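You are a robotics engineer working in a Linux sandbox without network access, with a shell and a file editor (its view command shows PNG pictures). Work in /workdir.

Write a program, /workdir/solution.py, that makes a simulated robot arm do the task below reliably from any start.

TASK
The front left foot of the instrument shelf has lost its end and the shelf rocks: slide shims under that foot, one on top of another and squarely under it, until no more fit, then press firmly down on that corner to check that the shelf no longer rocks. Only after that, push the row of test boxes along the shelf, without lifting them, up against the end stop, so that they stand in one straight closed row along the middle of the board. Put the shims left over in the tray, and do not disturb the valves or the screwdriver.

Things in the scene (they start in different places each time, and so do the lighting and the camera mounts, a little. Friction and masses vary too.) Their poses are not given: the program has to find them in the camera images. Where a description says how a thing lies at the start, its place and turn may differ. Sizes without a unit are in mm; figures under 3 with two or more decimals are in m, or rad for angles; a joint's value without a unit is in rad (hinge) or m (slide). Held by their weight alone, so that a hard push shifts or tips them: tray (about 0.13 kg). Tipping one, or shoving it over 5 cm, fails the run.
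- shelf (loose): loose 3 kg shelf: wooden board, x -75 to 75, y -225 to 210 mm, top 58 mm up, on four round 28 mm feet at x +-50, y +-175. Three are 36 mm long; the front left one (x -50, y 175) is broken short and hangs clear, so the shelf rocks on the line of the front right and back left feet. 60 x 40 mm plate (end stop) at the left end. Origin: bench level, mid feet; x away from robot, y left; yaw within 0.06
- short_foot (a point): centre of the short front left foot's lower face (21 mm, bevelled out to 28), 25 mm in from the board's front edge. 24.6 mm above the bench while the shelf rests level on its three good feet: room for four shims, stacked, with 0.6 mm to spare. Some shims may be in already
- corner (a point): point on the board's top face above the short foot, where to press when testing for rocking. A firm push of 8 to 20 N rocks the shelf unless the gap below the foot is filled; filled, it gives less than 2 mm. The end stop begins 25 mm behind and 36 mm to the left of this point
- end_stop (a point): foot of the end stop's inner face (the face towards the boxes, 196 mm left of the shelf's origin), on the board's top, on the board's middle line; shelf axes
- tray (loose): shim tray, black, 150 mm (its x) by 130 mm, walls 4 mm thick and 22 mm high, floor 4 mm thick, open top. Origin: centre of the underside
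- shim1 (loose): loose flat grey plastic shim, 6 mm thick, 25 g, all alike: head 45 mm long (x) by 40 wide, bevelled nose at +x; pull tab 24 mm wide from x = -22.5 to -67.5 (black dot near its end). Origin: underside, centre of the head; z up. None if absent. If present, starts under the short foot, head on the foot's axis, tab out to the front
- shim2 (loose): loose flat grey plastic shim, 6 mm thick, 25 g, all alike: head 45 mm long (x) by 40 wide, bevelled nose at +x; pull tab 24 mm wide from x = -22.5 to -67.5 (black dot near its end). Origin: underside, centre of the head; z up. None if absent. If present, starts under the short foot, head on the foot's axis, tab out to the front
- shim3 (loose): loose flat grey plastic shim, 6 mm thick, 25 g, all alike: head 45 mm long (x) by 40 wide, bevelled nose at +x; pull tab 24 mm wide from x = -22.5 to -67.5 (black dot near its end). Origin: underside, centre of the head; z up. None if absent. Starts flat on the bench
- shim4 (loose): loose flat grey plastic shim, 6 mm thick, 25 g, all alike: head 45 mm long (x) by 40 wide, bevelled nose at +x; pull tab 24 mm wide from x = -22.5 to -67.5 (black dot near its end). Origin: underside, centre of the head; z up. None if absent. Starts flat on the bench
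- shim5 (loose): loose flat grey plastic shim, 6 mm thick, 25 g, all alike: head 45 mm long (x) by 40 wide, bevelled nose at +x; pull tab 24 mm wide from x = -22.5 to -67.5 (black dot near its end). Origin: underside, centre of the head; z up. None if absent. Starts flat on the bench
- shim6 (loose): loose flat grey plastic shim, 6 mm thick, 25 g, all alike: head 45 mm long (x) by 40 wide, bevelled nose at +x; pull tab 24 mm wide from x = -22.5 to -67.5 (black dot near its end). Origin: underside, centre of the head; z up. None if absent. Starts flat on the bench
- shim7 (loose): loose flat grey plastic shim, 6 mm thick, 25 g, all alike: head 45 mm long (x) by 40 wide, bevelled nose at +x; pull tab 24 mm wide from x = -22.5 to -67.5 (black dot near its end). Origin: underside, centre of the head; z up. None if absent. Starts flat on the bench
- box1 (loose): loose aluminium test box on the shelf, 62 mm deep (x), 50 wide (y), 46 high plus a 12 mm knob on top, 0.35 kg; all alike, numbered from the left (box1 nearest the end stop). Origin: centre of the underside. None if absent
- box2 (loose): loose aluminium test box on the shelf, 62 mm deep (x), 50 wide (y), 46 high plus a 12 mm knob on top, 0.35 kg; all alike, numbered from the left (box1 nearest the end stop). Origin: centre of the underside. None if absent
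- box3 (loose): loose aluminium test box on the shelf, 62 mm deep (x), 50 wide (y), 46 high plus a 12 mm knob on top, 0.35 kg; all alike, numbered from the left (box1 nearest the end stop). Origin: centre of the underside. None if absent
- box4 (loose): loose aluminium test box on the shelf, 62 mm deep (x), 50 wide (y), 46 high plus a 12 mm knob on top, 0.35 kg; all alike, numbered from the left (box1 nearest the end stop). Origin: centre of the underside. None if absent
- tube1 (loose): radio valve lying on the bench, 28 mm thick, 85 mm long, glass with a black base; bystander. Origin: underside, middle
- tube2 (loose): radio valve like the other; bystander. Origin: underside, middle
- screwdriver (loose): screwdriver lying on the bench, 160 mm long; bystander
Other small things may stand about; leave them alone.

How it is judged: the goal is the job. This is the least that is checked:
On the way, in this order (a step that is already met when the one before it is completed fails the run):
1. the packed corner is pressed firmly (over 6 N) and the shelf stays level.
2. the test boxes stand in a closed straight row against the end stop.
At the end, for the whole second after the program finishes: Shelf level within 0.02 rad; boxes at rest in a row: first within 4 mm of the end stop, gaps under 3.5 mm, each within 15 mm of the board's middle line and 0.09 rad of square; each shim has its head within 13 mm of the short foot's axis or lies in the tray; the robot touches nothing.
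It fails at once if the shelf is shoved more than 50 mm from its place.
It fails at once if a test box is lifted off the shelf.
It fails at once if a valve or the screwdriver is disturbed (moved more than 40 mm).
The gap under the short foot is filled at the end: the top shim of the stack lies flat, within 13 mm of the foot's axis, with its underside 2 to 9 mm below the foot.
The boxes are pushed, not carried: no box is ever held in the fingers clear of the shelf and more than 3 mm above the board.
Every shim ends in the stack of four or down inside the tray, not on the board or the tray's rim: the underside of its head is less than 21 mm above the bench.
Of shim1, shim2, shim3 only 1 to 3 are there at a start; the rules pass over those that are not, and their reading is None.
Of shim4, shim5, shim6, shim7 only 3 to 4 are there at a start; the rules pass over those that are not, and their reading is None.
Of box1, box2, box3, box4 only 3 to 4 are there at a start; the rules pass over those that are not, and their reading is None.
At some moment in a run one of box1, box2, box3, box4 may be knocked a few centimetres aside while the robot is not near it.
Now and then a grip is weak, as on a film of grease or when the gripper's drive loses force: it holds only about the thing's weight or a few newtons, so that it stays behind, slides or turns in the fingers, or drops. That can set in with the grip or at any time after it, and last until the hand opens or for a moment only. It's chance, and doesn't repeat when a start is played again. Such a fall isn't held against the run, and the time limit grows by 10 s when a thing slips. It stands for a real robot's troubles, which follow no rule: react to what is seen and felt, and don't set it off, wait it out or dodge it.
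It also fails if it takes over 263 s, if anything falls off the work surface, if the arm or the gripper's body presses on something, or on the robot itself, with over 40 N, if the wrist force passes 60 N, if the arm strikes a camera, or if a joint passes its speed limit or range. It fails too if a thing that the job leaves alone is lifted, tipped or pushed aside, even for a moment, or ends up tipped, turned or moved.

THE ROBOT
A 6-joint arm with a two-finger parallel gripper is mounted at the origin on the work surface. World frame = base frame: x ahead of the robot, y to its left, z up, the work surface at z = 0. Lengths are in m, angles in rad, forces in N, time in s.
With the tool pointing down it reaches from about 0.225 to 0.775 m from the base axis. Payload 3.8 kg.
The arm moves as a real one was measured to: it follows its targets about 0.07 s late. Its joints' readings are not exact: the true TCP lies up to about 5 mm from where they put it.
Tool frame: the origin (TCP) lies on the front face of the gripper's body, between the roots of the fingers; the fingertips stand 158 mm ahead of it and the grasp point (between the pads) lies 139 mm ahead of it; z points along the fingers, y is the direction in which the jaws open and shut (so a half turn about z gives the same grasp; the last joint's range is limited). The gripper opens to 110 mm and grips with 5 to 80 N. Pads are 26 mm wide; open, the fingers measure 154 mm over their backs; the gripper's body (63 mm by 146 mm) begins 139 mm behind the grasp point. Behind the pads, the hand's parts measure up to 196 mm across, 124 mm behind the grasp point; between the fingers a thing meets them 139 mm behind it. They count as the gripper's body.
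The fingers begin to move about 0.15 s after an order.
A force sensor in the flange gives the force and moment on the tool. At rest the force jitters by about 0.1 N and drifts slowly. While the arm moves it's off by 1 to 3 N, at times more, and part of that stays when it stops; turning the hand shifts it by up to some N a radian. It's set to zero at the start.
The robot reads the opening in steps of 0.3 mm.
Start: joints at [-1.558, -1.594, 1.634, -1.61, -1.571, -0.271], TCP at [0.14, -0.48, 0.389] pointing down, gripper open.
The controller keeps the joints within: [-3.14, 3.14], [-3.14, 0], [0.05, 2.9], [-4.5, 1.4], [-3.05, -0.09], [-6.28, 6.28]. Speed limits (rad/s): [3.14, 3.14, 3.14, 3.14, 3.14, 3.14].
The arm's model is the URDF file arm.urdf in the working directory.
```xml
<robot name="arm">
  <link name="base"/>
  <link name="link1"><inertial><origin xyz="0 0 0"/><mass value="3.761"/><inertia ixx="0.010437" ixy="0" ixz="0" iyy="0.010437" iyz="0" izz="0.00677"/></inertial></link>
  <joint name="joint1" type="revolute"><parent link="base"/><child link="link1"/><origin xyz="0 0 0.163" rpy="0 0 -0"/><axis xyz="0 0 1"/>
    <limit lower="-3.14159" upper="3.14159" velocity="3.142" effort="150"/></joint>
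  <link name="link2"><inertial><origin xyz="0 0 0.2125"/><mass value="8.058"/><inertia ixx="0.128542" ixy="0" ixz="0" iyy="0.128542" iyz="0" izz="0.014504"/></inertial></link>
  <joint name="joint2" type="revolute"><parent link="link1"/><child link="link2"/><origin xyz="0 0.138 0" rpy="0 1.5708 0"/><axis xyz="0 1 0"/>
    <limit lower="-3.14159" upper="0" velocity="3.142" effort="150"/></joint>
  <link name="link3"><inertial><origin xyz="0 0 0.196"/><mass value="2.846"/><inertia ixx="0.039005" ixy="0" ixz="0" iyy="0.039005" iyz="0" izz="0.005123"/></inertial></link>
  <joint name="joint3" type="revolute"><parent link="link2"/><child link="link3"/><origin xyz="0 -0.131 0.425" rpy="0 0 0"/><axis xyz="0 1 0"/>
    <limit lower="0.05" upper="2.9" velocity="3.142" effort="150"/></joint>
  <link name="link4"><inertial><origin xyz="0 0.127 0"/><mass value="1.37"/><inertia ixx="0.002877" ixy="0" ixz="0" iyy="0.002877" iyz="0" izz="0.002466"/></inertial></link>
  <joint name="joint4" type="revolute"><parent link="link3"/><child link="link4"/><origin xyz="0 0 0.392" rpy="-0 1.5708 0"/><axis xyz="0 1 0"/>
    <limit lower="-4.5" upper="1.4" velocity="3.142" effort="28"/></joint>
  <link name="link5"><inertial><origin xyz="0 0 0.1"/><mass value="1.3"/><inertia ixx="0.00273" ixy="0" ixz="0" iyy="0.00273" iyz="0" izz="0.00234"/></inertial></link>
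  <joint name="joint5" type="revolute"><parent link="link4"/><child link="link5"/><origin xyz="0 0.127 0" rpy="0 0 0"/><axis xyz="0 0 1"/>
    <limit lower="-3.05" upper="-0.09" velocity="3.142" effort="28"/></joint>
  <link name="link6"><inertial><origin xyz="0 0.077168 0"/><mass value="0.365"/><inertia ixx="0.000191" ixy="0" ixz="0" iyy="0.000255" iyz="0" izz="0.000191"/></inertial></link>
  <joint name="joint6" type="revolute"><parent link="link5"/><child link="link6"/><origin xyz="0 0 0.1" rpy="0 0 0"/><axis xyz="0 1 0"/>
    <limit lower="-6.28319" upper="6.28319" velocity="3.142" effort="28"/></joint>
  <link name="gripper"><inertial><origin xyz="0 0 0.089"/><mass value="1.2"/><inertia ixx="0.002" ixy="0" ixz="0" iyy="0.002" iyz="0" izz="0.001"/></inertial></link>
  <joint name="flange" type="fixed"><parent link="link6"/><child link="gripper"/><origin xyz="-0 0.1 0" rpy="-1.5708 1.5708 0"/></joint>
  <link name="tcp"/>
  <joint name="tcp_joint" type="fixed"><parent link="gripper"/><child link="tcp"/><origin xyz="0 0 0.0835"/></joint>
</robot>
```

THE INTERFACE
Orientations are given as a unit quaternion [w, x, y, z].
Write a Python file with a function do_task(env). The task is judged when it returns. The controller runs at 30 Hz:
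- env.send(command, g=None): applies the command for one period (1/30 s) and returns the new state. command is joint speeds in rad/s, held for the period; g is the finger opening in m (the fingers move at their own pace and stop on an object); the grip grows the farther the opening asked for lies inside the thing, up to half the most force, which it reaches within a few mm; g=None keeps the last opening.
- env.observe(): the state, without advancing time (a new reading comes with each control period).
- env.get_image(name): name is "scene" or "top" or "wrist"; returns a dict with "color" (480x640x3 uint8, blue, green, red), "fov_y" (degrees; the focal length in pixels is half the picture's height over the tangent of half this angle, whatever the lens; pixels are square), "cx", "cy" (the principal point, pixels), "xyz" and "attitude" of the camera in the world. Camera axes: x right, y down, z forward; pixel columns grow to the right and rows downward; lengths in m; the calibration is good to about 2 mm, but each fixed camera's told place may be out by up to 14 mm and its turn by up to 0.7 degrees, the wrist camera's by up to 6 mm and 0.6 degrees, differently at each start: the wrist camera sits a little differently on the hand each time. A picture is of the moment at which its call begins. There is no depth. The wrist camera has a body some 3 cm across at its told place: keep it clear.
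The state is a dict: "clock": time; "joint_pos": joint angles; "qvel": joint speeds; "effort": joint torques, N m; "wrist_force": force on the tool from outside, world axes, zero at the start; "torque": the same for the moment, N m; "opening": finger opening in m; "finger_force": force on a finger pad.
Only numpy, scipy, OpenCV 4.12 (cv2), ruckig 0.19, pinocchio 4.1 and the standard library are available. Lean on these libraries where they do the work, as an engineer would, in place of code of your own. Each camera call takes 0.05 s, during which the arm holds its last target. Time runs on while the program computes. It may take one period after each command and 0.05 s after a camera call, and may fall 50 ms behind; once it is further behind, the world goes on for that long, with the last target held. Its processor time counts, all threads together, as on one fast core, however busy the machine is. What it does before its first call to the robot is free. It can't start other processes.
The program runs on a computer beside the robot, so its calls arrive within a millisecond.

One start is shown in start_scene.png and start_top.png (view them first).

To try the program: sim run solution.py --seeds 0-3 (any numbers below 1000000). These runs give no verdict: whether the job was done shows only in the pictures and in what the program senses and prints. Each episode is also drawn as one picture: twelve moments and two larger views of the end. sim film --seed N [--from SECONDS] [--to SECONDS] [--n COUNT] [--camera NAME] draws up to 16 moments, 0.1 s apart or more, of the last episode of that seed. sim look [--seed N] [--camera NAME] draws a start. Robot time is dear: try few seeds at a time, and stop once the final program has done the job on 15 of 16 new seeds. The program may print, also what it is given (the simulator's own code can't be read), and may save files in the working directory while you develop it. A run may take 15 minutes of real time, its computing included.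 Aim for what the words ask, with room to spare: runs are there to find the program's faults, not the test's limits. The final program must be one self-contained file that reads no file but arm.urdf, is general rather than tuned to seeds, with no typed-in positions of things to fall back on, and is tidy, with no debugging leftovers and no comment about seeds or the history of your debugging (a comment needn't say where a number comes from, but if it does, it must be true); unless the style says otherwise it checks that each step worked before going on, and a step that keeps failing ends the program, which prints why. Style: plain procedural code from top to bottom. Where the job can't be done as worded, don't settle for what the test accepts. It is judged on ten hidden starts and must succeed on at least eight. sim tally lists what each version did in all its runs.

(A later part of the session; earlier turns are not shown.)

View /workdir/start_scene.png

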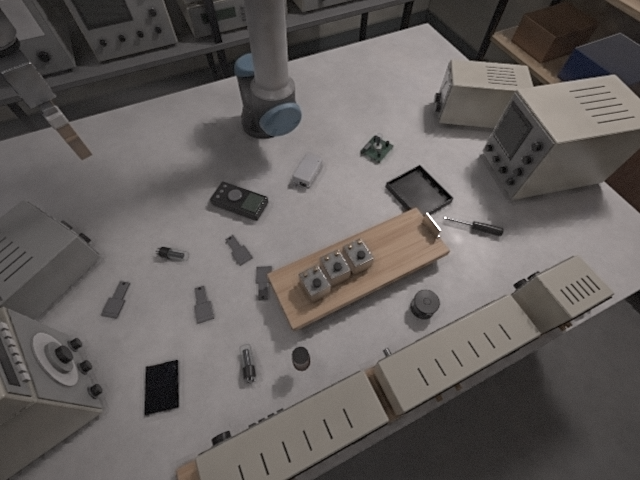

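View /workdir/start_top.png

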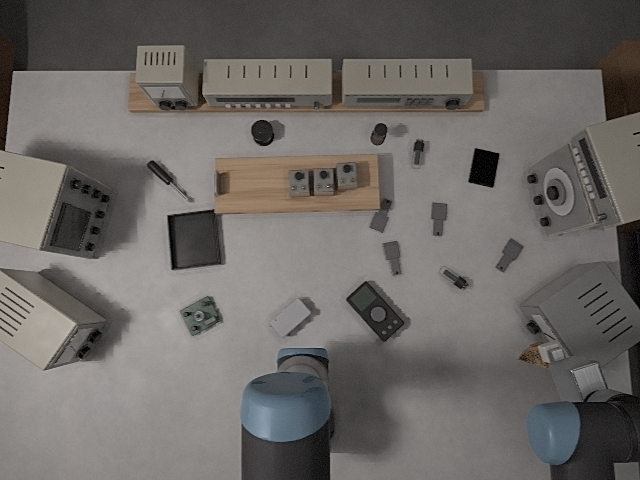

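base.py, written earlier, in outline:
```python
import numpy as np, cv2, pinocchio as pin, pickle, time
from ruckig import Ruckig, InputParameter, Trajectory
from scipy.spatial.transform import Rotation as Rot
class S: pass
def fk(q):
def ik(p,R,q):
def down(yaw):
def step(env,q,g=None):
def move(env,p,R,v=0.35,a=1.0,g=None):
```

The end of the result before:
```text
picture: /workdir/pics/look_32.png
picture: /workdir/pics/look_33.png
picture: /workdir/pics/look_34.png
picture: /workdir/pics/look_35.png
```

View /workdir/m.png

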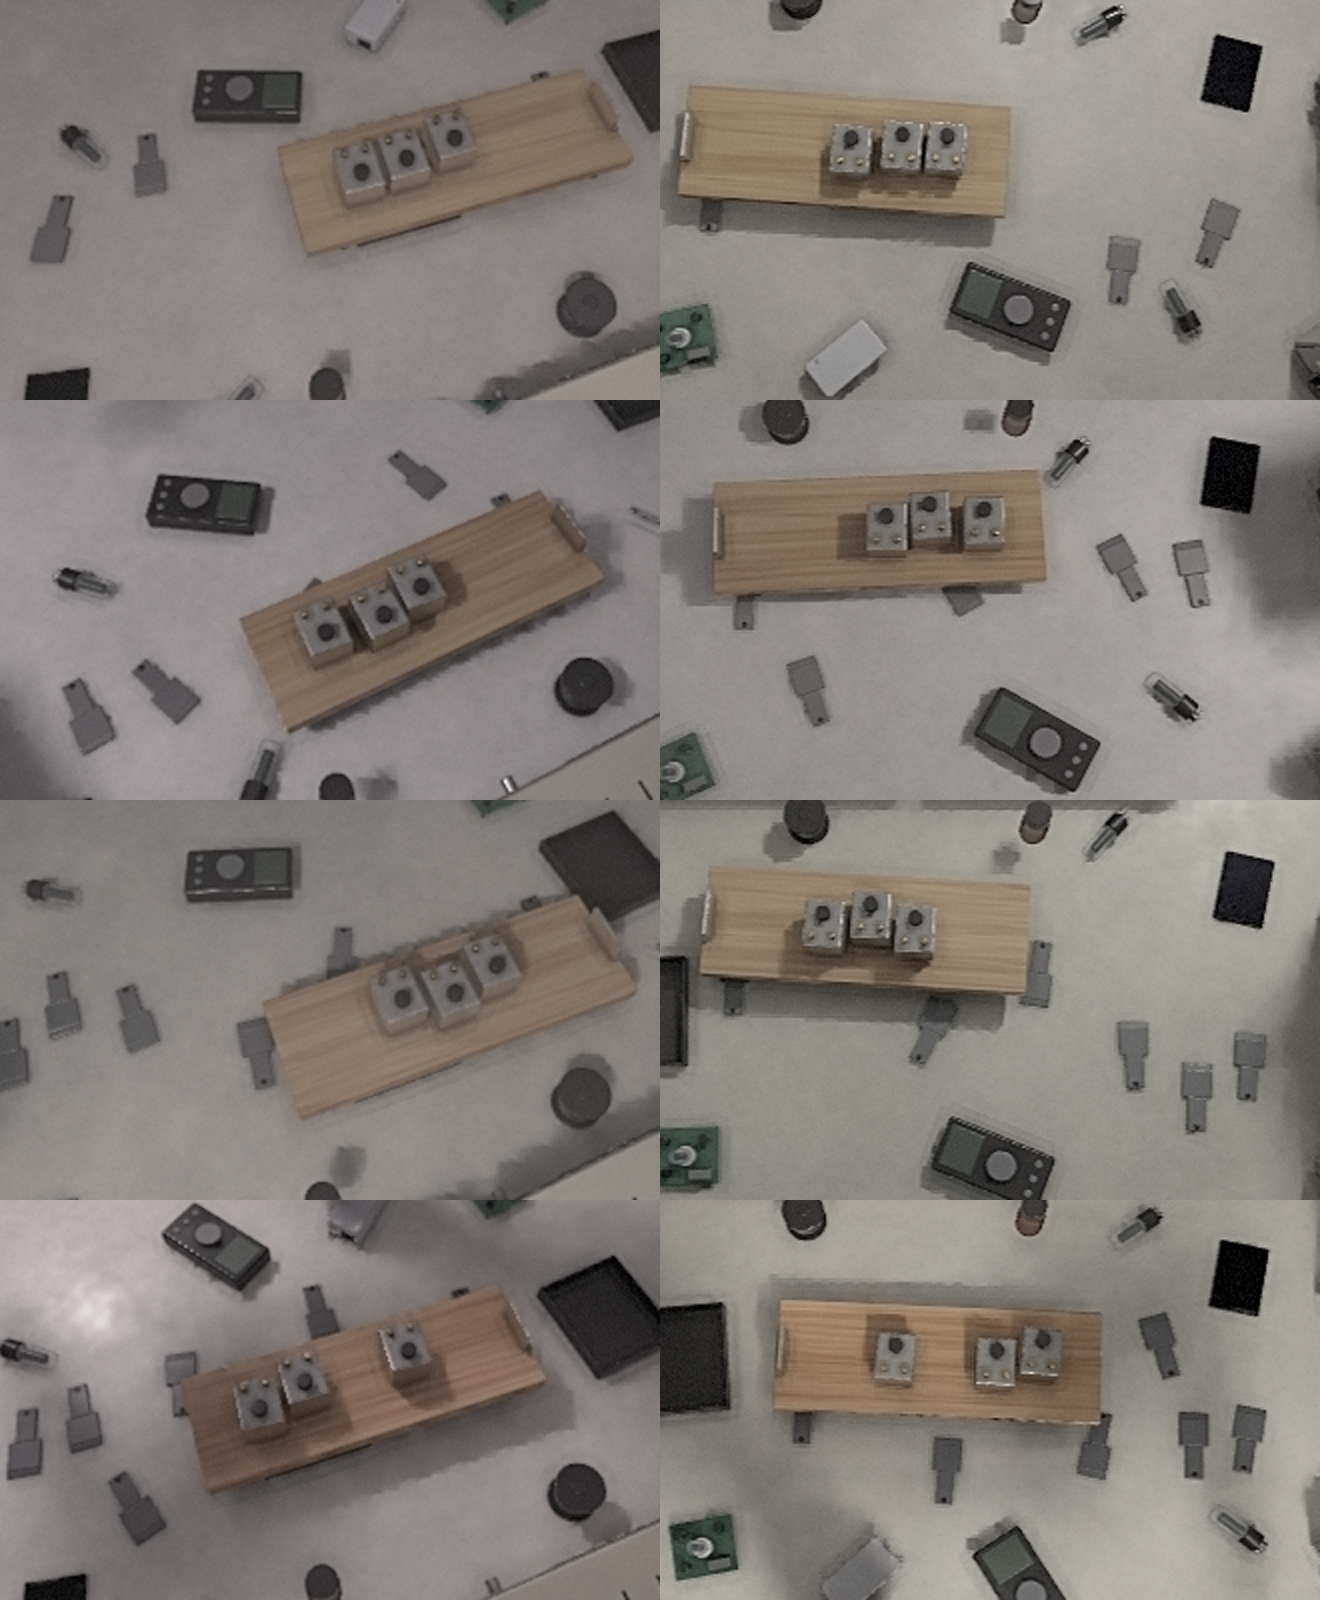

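```bash
cd /workdir; cat base.py > ex2.py; cat >> ex2.py <<'EOF'
def hand(h,tilt=0):
    return Rot.from_euler('z',h).as_matrix()@Rot.from_euler('y',-tilt).as_matrix()@down(np.pi)
def do_task(env):
    S.st=env.observe(); S.q=np.array(S.st['joint_pos'])
    rec=[]
    def snap(n):
        if n=='wrist': wait(env,.25)
        im=env.get_image(n); im=dict(im); im['q']=np.array(env.observe()['joint_pos']); im['name']=n; im['open']=env.observe()['opening']; rec.append(im); return im
    im=snap('top');snap('scene')
    c=cv2.GaussianBlur(im['color'],(3,3),0).astype(float); w=(c[...,2]-c[...,0])/(c.sum(2)+20)
    n,l,st,ce=cv2.connectedComponentsWithStats((w>0.09).astype(np.uint8))
    k=1+np.argmax(np.where(st[1:,2]<220,st[1:,4],0)); v,u=np.nonzero(l==k)
    f=240/np.tan(np.radians(im['fov_y'])/2); Rc=Rot.from_quat(np.roll(im['attitude'],-1)).as_matrix()
    d=np.c_[(u-im['cx'])/f,(v-im['cy'])/f,np.ones(len(u))]@Rc.T; P=im['xyz']+d*((0.058-im['xyz'][2])/d[:,2])[:,None]
    r=cv2.minAreaRect(P[:,:2].astype(np.float32)*1000); print(r); x,y=np.array(r[0])/1000
    V=dict(v=0.6,a=1.5)
    move(env,[x-0.09,y-0.33,0.22],hand(0),**V); snap('wrist')
    move(env,[x-0.04,y,0.22],hand(-1.57),**V); snap('wrist')
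    for h in (0,1.57,3.14):
        move(env,[x-0.04,y,0.22],hand(h),**V); snap('wrist')
    move(env,[x-0.04,y+0.1,0.2],hand(1.57),**V); snap('wrist')
    move(env,[x-0.15,y+0.18,0.1],hand(0),**V); snap('wrist')
    move(env,[x-0.07,y-0.04,0.14],hand(0),**V); snap('wrist')
    move(env,[x-0.15,y-0.12,0.10],hand(0,0.5),**V); snap('wrist')
    move(env,[x-0.11,y-0.35,0.07],hand(0),**V); snap('wrist')
    pickle.dump(rec,open('data/ex2_%d_%d.pkl'%(x*1000,y*1000),'wb'))
EOF
sim run ex2.py --seeds 23,19,30,8,14 2>&1 | tail -40; ls -t data
```

```text
seed 23: ran (17.97 s)
  peaks (forces smoothed over 0.04 s; joint_speed as a share of its limit): {'wrist_N': 2.65, 'joint_speed': 0.69}
  printed:
    ((536.25146484375, 35.66123962402344), (427.3193359375, 152.60482788085938), 86.53932189941406)
seed 19: ran (17.97 s)
  peaks (forces smoothed over 0.04 s; joint_speed as a share of its limit): {'wrist_N': 2.66, 'joint_speed': 0.69}
  printed:
    ((546.950927734375, 134.29351806640625), (428.12469482421875, 148.37046813964844), 87.39733123779297)
seed 30: ran (17.97 s)
  peaks (forces smoothed over 0.04 s; joint_speed as a share of its limit): {'wrist_N': 2.64, 'joint_speed': 0.66}
  printed:
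    ((580.577880859375, -11.284713745117188), (147.4534912109375, 423.3235168457031), 1.137830376625061)
seed 8: ran (17.97 s)
  peaks (forces smoothed over 0.04 s; joint_speed as a share of its limit): {'wrist_N': 2.65, 'joint_speed': 0.68}
  printed:
    ((534.7835693359375, 13.243576049804688), (149.8881072998047, 431.8978271484375), 1.5761692523956299)
seed 14: ran (17.97 s)
  peaks (forces smoothed over 0.04 s; joint_speed as a share of its limit): {'wrist_N': 2.65, 'joint_speed': 0.65}
  printed:
    ((593.6660766601562, -38.63420104980469), (151.47000122070312, 427.08544921875), 2.9764037132263184)
seed 8 drawn, picture: /workdir/pics/film_6_8.png
seed 14 drawn, picture: /workdir/pics/film_6_14.png
seed 19 drawn, picture: /workdir/pics/film_6_19.png
seed 23 drawn, picture: /workdir/pics/film_6_23.png
seed 30 drawn, picture: /workdir/pics/film_6_30.png
5 run
ex2_593_-38.pkl
ex2_534_13.pkl
ex2_580_-11.pkl
ex2_546_134.pkl
ex2_536_35.pkl
ex1.pkl
```

```bash
cd /workdir/data; mv ex2_536_35.pkl s23.pkl; mv ex2_546_134.pkl s19.pkl; mv ex2_580_-11.pkl s30.pkl; mv ex2_534_13.pkl s8.pkl; mv ex2_593_-38.pkl s14.pkl; cd ..; python3 -c "
import cv2,numpy as np,pickle
for s in (23,14,30):
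  r=pickle.load(open(f'data/s{s}.pkl','rb'))
  im=[x['color'] for x in r[2:]]; im=im[:3]+im[4:]
  cv2.imwrite(f'm{s}.png',np.vstack([np.hstack(im[i*3:i*3+3]) for i in range(3)]))"
```

View /workdir/m23.png

View /workdir/m14.png

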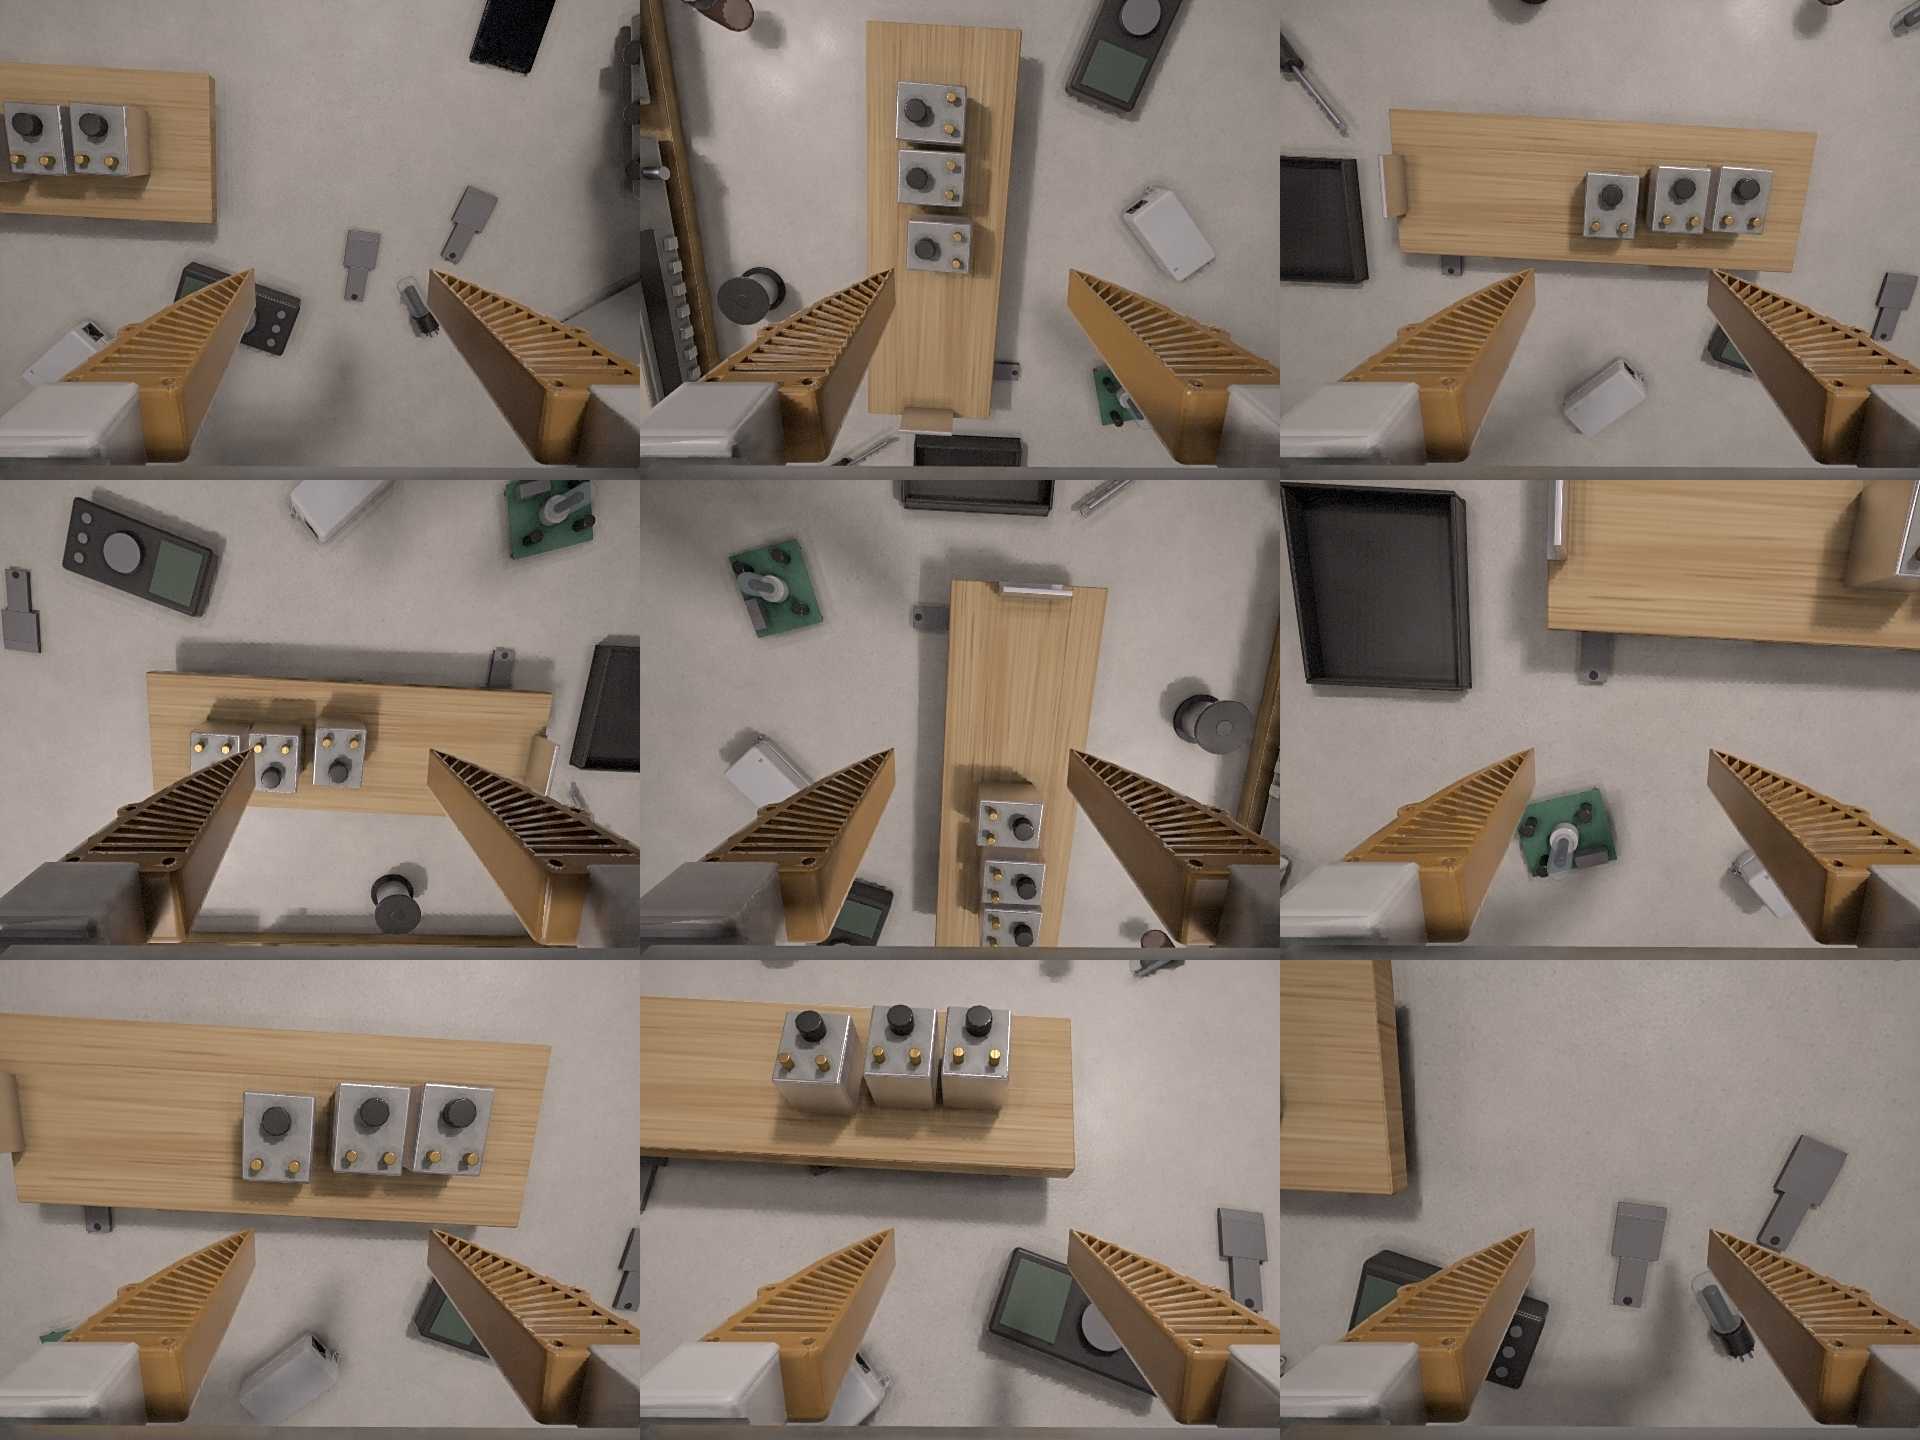

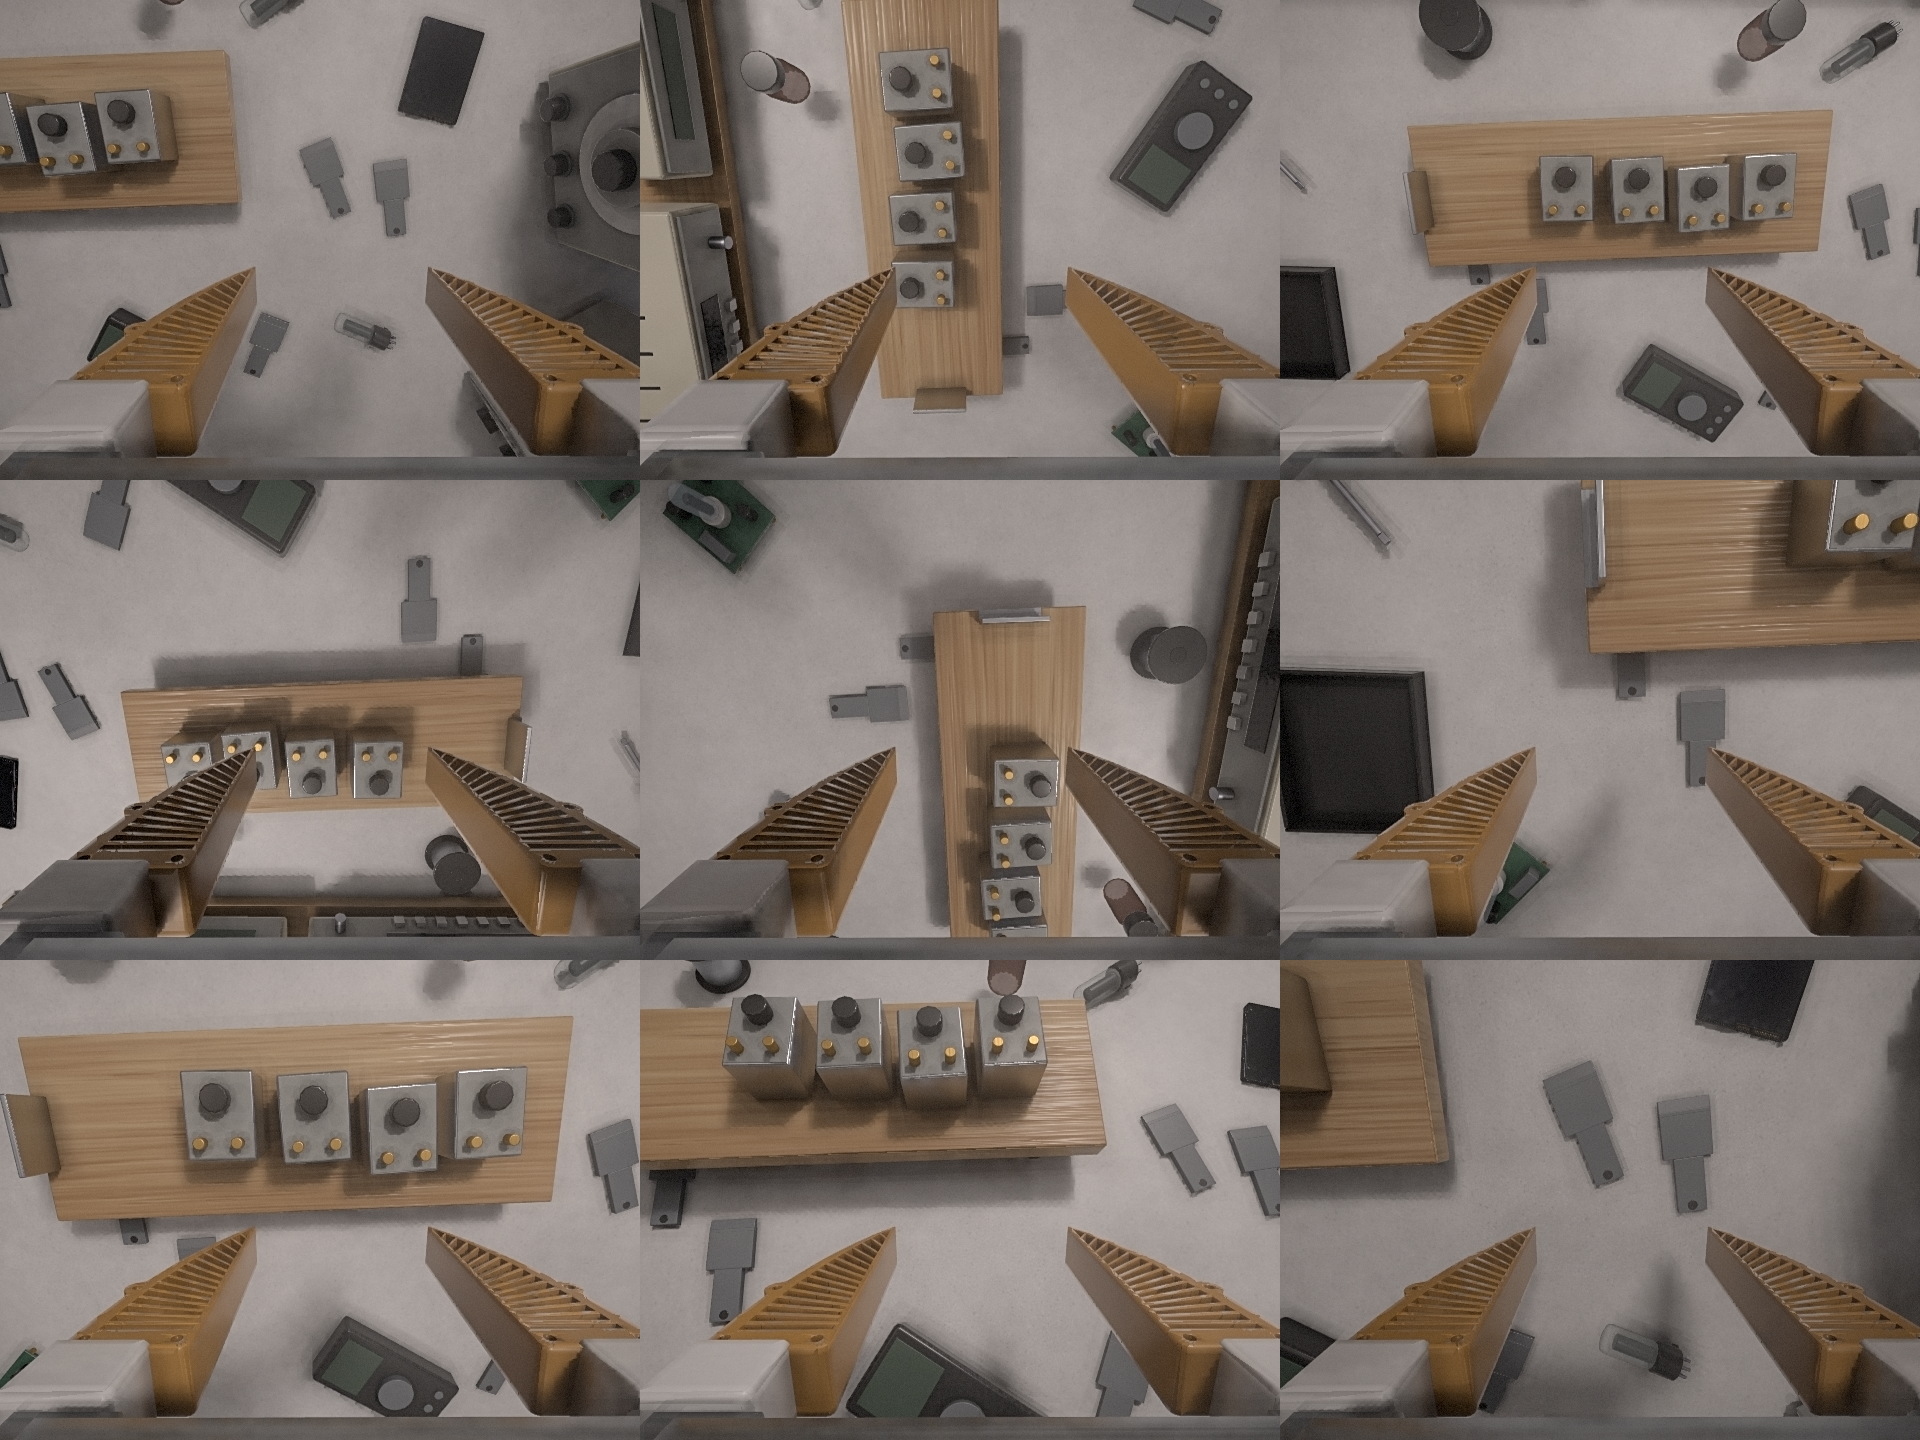

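```bash
cd /workdir; cat > p1.py <<'EOF'
from base import *
from scipy.optimize import least_squares
from scipy.ndimage import map_coordinates
from types import SimpleNamespace as NS
np.set_printoptions(precision=4,suppress=True,linewidth=160)
def mk(im):
    R=Rot.from_quat(np.roll(im['attitude'],-1)).as_matrix(); f=240/np.tan(np.radians(im['fov_y'])/2)
    c=cv2.GaussianBlur(im['color'].astype(np.float32),(0,0),0.7)
    return NS(R=R,t=np.array(im['xyz']),f=f,c=np.array([im['cx'],im['cy']]),img=im['color'],wood=(c[...,2]-c[...,0])/(c.sum(2)+20),grey=c.mean(2),q=im['q'],k=0)
def cor(v,m):
    w=NS(**vars(v)); w.t=v.t+v.R@m[:3]; w.R=v.R@Rot.from_rotvec(m[3:6]).as_matrix(); w.k=m[6]; w.f=v.f*(1+m[7]); return w
def proj(v,P):
    c=(P-v.t)@v.R; n=c[...,:2]/c[...,2:]; return n*(1+v.k*(n*n).sum(-1,keepdims=True))*v.f+v.c
def samp(a,uv): return map_coordinates(a,[uv[...,1],uv[...,0]],order=1,cval=np.nan)
FM=np.zeros((480,640),np.uint8)
for poly in ([(270,250),(270,310),(210,480),(0,480),(0,365),(40,355),(110,305),(235,250)],[(405,250),(405,310),(520,480),(640,480),(640,335),(585,305),(445,250)],[(0,445),(640,445),(640,480),(0,480)]): cv2.fillPoly(FM,[np.array(poly)],1)
FM=FM.astype(np.float32)
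def bpts():
    P=[];N=[]
    for y in np.arange(-.215,.205,.01):
        for s in(-1,1): P.append((s*.075,y,.058));N.append((s,0,0))
    for x in np.arange(-.07,.071,.005):
        P.append((x,-.225,.058));N.append((0,-1,0))
        if abs(x)>.044:P.append((x,.21,.058));N.append((0,1,0))
    return np.array(P),np.array(N,float)
def tf(b,P): return P@Rot.from_rotvec(b[3:]).as_matrix().T+b[:3]
def edges(v,b,rng):
    P,N=bpts(); Rb=Rot.from_rotvec(b[3:]).as_matrix()
    P[((v.t-tf(b,P))*(N@Rb.T)).sum(1)>0,2]=.036
    uv=proj(v,tf(b,P)); T=proj(v,tf(b,P+np.cross([0,0,1],N)*.001))-uv; n=np.c_[-T[:,1],T[:,0]]; n/=np.linalg.norm(n,axis=1)[:,None]
    n*=np.sign(((proj(v,tf(b,P+N*.001))-uv)*n).sum(1))[:,None]
    s=np.arange(-rng,rng+.1,.5); g=uv[:,None]+s[None,:,None]*n[:,None]
    w=samp(v.wood,g); ok=(samp(FM,g)==0).all(1); w=np.nan_to_num(w)
    d=w[:,:-4]-w[:,4:]; k=d.argmax(1); i=np.arange(len(P)); ok&=(d[i,k]>.04)&(k>0)&(k<d.shape[1]-1)
    wt=np.clip(d-.5*d[i,k][:,None],0,None)*(abs(np.arange(d.shape[1])-k[:,None])<5); off=(wt*s[2:-2]).sum(1)/(wt.sum(1)+1e-9)
    return P[ok],(uv+off[:,None]*n)[ok],n[ok]
def bundle(vs,b,free=1e-6):
    x=np.r_[b,np.zeros(9)]; x0=x.copy()
    sig=np.r_[1,1,.003,.005,.005,1,.004,.004,.004,.007,.007,.007,free,free,1]
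    for rng in(30,10,4):
        E=[edges(cor(v,x[6:]),x[:6],rng) for v in vs]
        def res(x): return np.concatenate([((proj(cor(v,x[6:]),tf(x[:6],P))-uv)*n).sum(1)+x[14] for v,(P,uv,n) in zip(vs,E)]+[(x-x0)/sig])
        r=least_squares(res,x,loss='soft_l1',f_scale=.7,x_scale=np.minimum(sig,.01),max_nfev=15); x=r.x
    return x,r.fun[:-15],E
B0={23:(.536,.043,-.06),19:(.547,.142,-.045),30:(.5806,-.004,.02),8:(.535,.02,.027),14:(.594,-.031,.052)}
if __name__=='__main__':
  for s,(X,Y,a) in B0.items():
    r=pickle.load(open(f'data/s{s}.pkl','rb')); vs=[mk(i) for i in r]
    for sel,free in(([3,4,5,6],1e-6),([3,4,5],1e-6),([3,4,5,6],.1),(range(2,11),1e-6),(range(2,11),.1)):
        t=time.time(); x,res,E=bundle([vs[i] for i in sel],np.array([X,Y,0,0,0,a]),free)
        print(s,len(sel),x*1000//.1/10,len(res),'med',np.median(abs(res)).round(2),round(time.time()-t,2))
EOF
python3 p1.py
```

```text
23 4 [537.5  57.1  -0.2   7.2   6.6 -53.8  -1.1  -1.3  -0.7   2.3  -2.7  -0.4  -0.1  -0.1 514.2] 380 med 0.23 0.08
23 3 [537.4  57.2  -0.5   5.7   5.  -54.2  -1.2  -0.2  -0.9   4.4  -2.5  -0.3  -0.1  -0.1 740. ] 304 med 0.09 0.06
23 4 [537.5  57.4   1.7   4.6   6.4 -53.9  -0.9   1.2  13.6   8.4  -3.2  -0.4  -5.2 -39.3 423.7] 379 med 0.21 0.07
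23 9 [537.2  58.8   0.1  -1.7   1.8 -39.8  -2.2  -0.5   1.4   3.4   1.2 -15.1   0.   -0.1 -47.8] 731 med 0.32 0.15
23 9 [537.2  58.8   0.2  -1.8   2.2 -39.9  -2.   -0.5   2.3   3.5   0.8 -15.1   0.6  -3.1 -19.2] 733 med 0.31 0.15
19 4 [ 538.   131.3   -1.3    8.6    2.3  -63.7    2.4    0.    -2.7   -5.     0.9   -0.3   -0.1   -0.1 -139.4] 385 med 0.16 0.07
19 3 [538.  131.1  -1.3  10.2   0.7 -63.7   1.7   0.4  -2.5  -4.5   2.4   0.1  -0.1  -0.1 -85.8] 294 med 0.14 0.06
19 4 [ 538.   131.3    0.8    8.4    1.7  -63.7    2.6    1.     2.    -3.8    0.4   -0.4   -9.3  -13.3 -305.7] 385 med 0.14 0.08
19 9 [ 538.   132.8   -3.1   -0.8    3.9  -46.     1.    -0.8   -0.3   -6.1    5.4  -18.4    0.     0.  -390.1] 761 med 0.27 0.15
19 9 [ 538.1  132.8   -3.3   -0.5    3.4  -46.     0.9   -0.9   -1.7   -6.3    5.5  -18.3    0.9    4.6 -436.9] 760 med 0.27 0.16
30 4 [ 595.     5.5   -1.4    4.9   -1.8    7.3   -1.4   -1.6   -5.    -6.6    5.9    1.2    0.    -0.1 -299.8] 369 med 0.16 0.08
30 3 [ 594.9    5.7   -1.5    5.    -2.6    7.    -0.5   -1.    -4.9   -5.7    3.7    0.8    0.    -0.1 -221.3] 298 med 0.13 0.06
30 4 [ 595.     5.6    1.     3.5   -0.2    7.2   -1.4    0.9    2.6   -1.4    6.1    1.3    6.4  -28.  -247.5] 377 med 0.23 0.08
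30 9 [ 595.1    6.2   -1.9    3.3   -8.4   18.8   -3.2   -2.3   -4.2   -8.3   10.8   -9.7    0.     0.  -424.7] 709 med 0.25 0.16
30 9 [ 595.1    6.1   -1.9    2.5   -6.8   18.4   -2.8   -2.2   -5.4   -8.     9.8   -9.3    5.8    0.7 -355.7] 711 med 0.26 0.16
8 4 [530.3  31.9  -1.    5.2   9.1  24.4   1.7  -1.1  -2.6  -0.8  -3.7  -1.3  -0.1  -0.1 262.5] 376 med 0.36 0.07
8 3 [530.1  32.3  -1.2   1.7   7.1  24.7   1.7   0.3  -2.3   1.6  -3.8  -1.2  -0.1  -0.1 311.3] 299 med 0.29 0.06
8 4 [530.1  32.2   1.6   2.7   9.2  24.2   2.    1.5  10.8   4.8  -4.5  -1.3  -9.7 -37.1 104.9] 378 med 0.33 0.07
8 9 [529.8  32.8   1.5   1.6  10.9  41.6   1.1   0.3  -4.3   0.7  -1.3 -17.9  -0.1   0.   20.2] 704 med 0.42 0.15
8 9 [529.8  32.8   1.4   1.9  10.5  41.6   1.2   0.3  -4.6   0.6  -1.4 -17.9  -0.2   0.8  14.1] 705 med 0.42 0.14
14 4 [596.9 -40.5  -1.    3.7   3.1  38.7  -2.6  -3.1  -3.3  -5.5   4.1   1.2   0.   -0.1  38. ] 320 med 0.25 0.07
14 3 [596.8 -40.8  -1.2   6.6   1.9  38.5  -2.3  -1.3  -3.5  -2.4   3.5   1.1  -0.1  -0.1 308.8] 257 med 0.12 0.05
14 4 [596.9 -40.6   1.8   4.4   4.   39.   -2.8  -0.1   5.7   0.5   4.7   1.4   4.2 -32.4 144.4] 315 med 0.25 0.07
14 9 [597.  -40.4  -1.6   7.6  -0.6  51.7  -4.4  -1.2  -2.3  -2.2   9.1 -11.    0.   -0.1  76.4] 565 med 0.3 0.15
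14 9 [597.  -40.3  -1.6   6.2   2.2  51.8  -4.1  -0.7  -0.8  -0.5   8.5 -11.2   6.8  -8.7 264.6] 572 med 0.27 0.14
```

```bash
cd /workdir; cat > p2.py <<'EOF'
from p1 import *
for s,(X,Y,a) in list(B0.items())[:4]:
    r=pickle.load(open(f'data/s{s}.pkl','rb')); vs=[mk(i) for i in r]
    x,res,E=bundle([vs[i] for i in range(2,11)],np.array([X,Y,0,0,0,a]))
    print(s,x[:6]*1000)
    for v,(P,uv,n) in zip(vs[2:11],E):
        def f(d):
            b=x[:6].copy(); b[[0,1,2,5]]+=d
            return np.r_[((proj(cor(v,x[6:]),tf(b,P))-uv)*n).sum(1)+x[14],d/.02]
        o=least_squares(f,np.zeros(4),loss='soft_l1',f_scale=.5)
        print('  ',(o.x*1000).round(1),len(P),np.median(abs(o.fun)).round(2),v.q[5].round(2))
    t=vs[0]; b=x[:6].copy()
    for rng in (10,4):
        P,uv,n=edges(t,b,rng); b=least_squares(lambda c:np.r_[((proj(t,tf(c,P))-uv)*n).sum(1),(c-x[:6])[2:5]/.0001],b,loss='soft_l1').x
    print(' top',(b-x[:6])*1000)
EOF
python3 p2.py
python3 -c "
import cv2,numpy as np,pickle
o=[]
for s in (19,30,8):
  r=pickle.load(open(f'data/s{s}.pkl','rb'))
  o.append(np.hstack([r[i]['color'][:330] for i in (2,9,10)]))
cv2.imwrite('m.png',np.vstack(o))"
```

View /workdir/m.png

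```text
23 [537.2669  58.8735   0.1588  -1.6948   1.842  -39.7773]
   [ 0.  -0.   2.9  0.3] 69 0.09 -0.84
   [-0.7 -0.3 -0.5  2.3] 101 0.09 1.37
   [ 0.  -0.5 -0.7  1. ] 106 0.25 -0.2
   [-0.2  1.   1.1 -0.4] 100 0.08 -1.77
   [ 1.1 -0.4 -1.4  1.6] 73 0.16 -3.34
   [-0.4 -2.2  0.8 -1.3] 71 0.09 -1.57
   [ 0.3 -0.   0.   0.7] 28 0.19 0.2
   [ 0.1 -0.3 -0.5  0.4] 103 0.26 -0.3
   [ 0.4 -0.1 -0.8 -4. ] 80 0.21 -0.9
 top [ 508.7271 8474.1432   -0.       -0.        0.      -18.2845]
19 [538.0991 132.8925  -3.0713  -0.7692   3.917  -45.9095]
   [0.3 0.4 2.3 0.1] 75 0.09 -0.68
   [-0.4  0.4  0.4  1.2] 75 0.16 1.57
   [ 0.3 -0.3  0.   0.3] 102 0.16 0.0
   [-0.  -0.6 -0.9  0.2] 116 0.22 -1.57
   [ 0.  -0.2 -0.3 -0.9] 90 0.09 -3.14
   [-0.  -1.7  0.6  0.7] 74 0.15 -1.38
   [ 0.2 -0.  -0.   1.1] 24 0.16 0.4
   [-0.1 -0.3 -0.1 -0.5] 108 0.13 -0.08
   [ 0.6  0.4 -0.7 -1.2] 97 0.19 -0.49
 top [12.1637 10.8268 -0.0004  0.      0.      2.9518]
30 [595.1061   6.2341  -1.8452   3.3606  -8.3241  18.8611]
   [-0.2  0.6  2.3 -0.6] 49 0.08 -0.83
   [-0.3  0.1  0.4 -0.5] 104 0.15 1.3
   [ 0.2 -0.2 -0.1  0.3] 108 0.09 -0.27
   [-0.3  0.8  0.9 -0. ] 86 0.11 -1.84
   [ 0.9  0.2 -0.6  3.2] 72 0.68 -3.41
   [-0.2 -1.   0.1 -0.8] 73 0.12 -1.65
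   [ 0.1 -1.3 -0.1 -0.5] 32 0.1 0.08
   [ 0.  -0.2 -0.1 -0.1] 113 0.15 -0.36
   [-0.8  1.   1.1  0.7] 72 0.11 -0.86
 top [-11.4156  -6.2627  -0.0029   0.0003   0.0003  -0.0125]
8 [529.8683  32.8367   1.5084   1.6239  10.9768  41.6664]
   [-0.1  1.5  1.6  1.4] 48 0.12 -0.87
   [-0.5  0.   0.7  0.4] 104 0.24 1.32
   [ 0.2  0.1  0.2 -0.1] 97 0.35 -0.25
   [-0.4  1.2  1.  -0.9] 100 0.28 -1.82
   [ 0.8 -0.1 -1.  -2.4] 78 0.25 -3.39
   [-0.  -1.   1.   0.1] 69 0.24 -1.61
   [ 0.2 -2.1 -0.3 -1.2] 21 0.08 0.15
   [-0.1 -0.3 -0.2  0.7] 103 0.27 -0.35
   [ 0.8  0.3 -1.  -0.7] 84 0.13 -0.97
 top [  5.2417 -11.9448   0.0001  -0.      -0.     -10.543 ]
```

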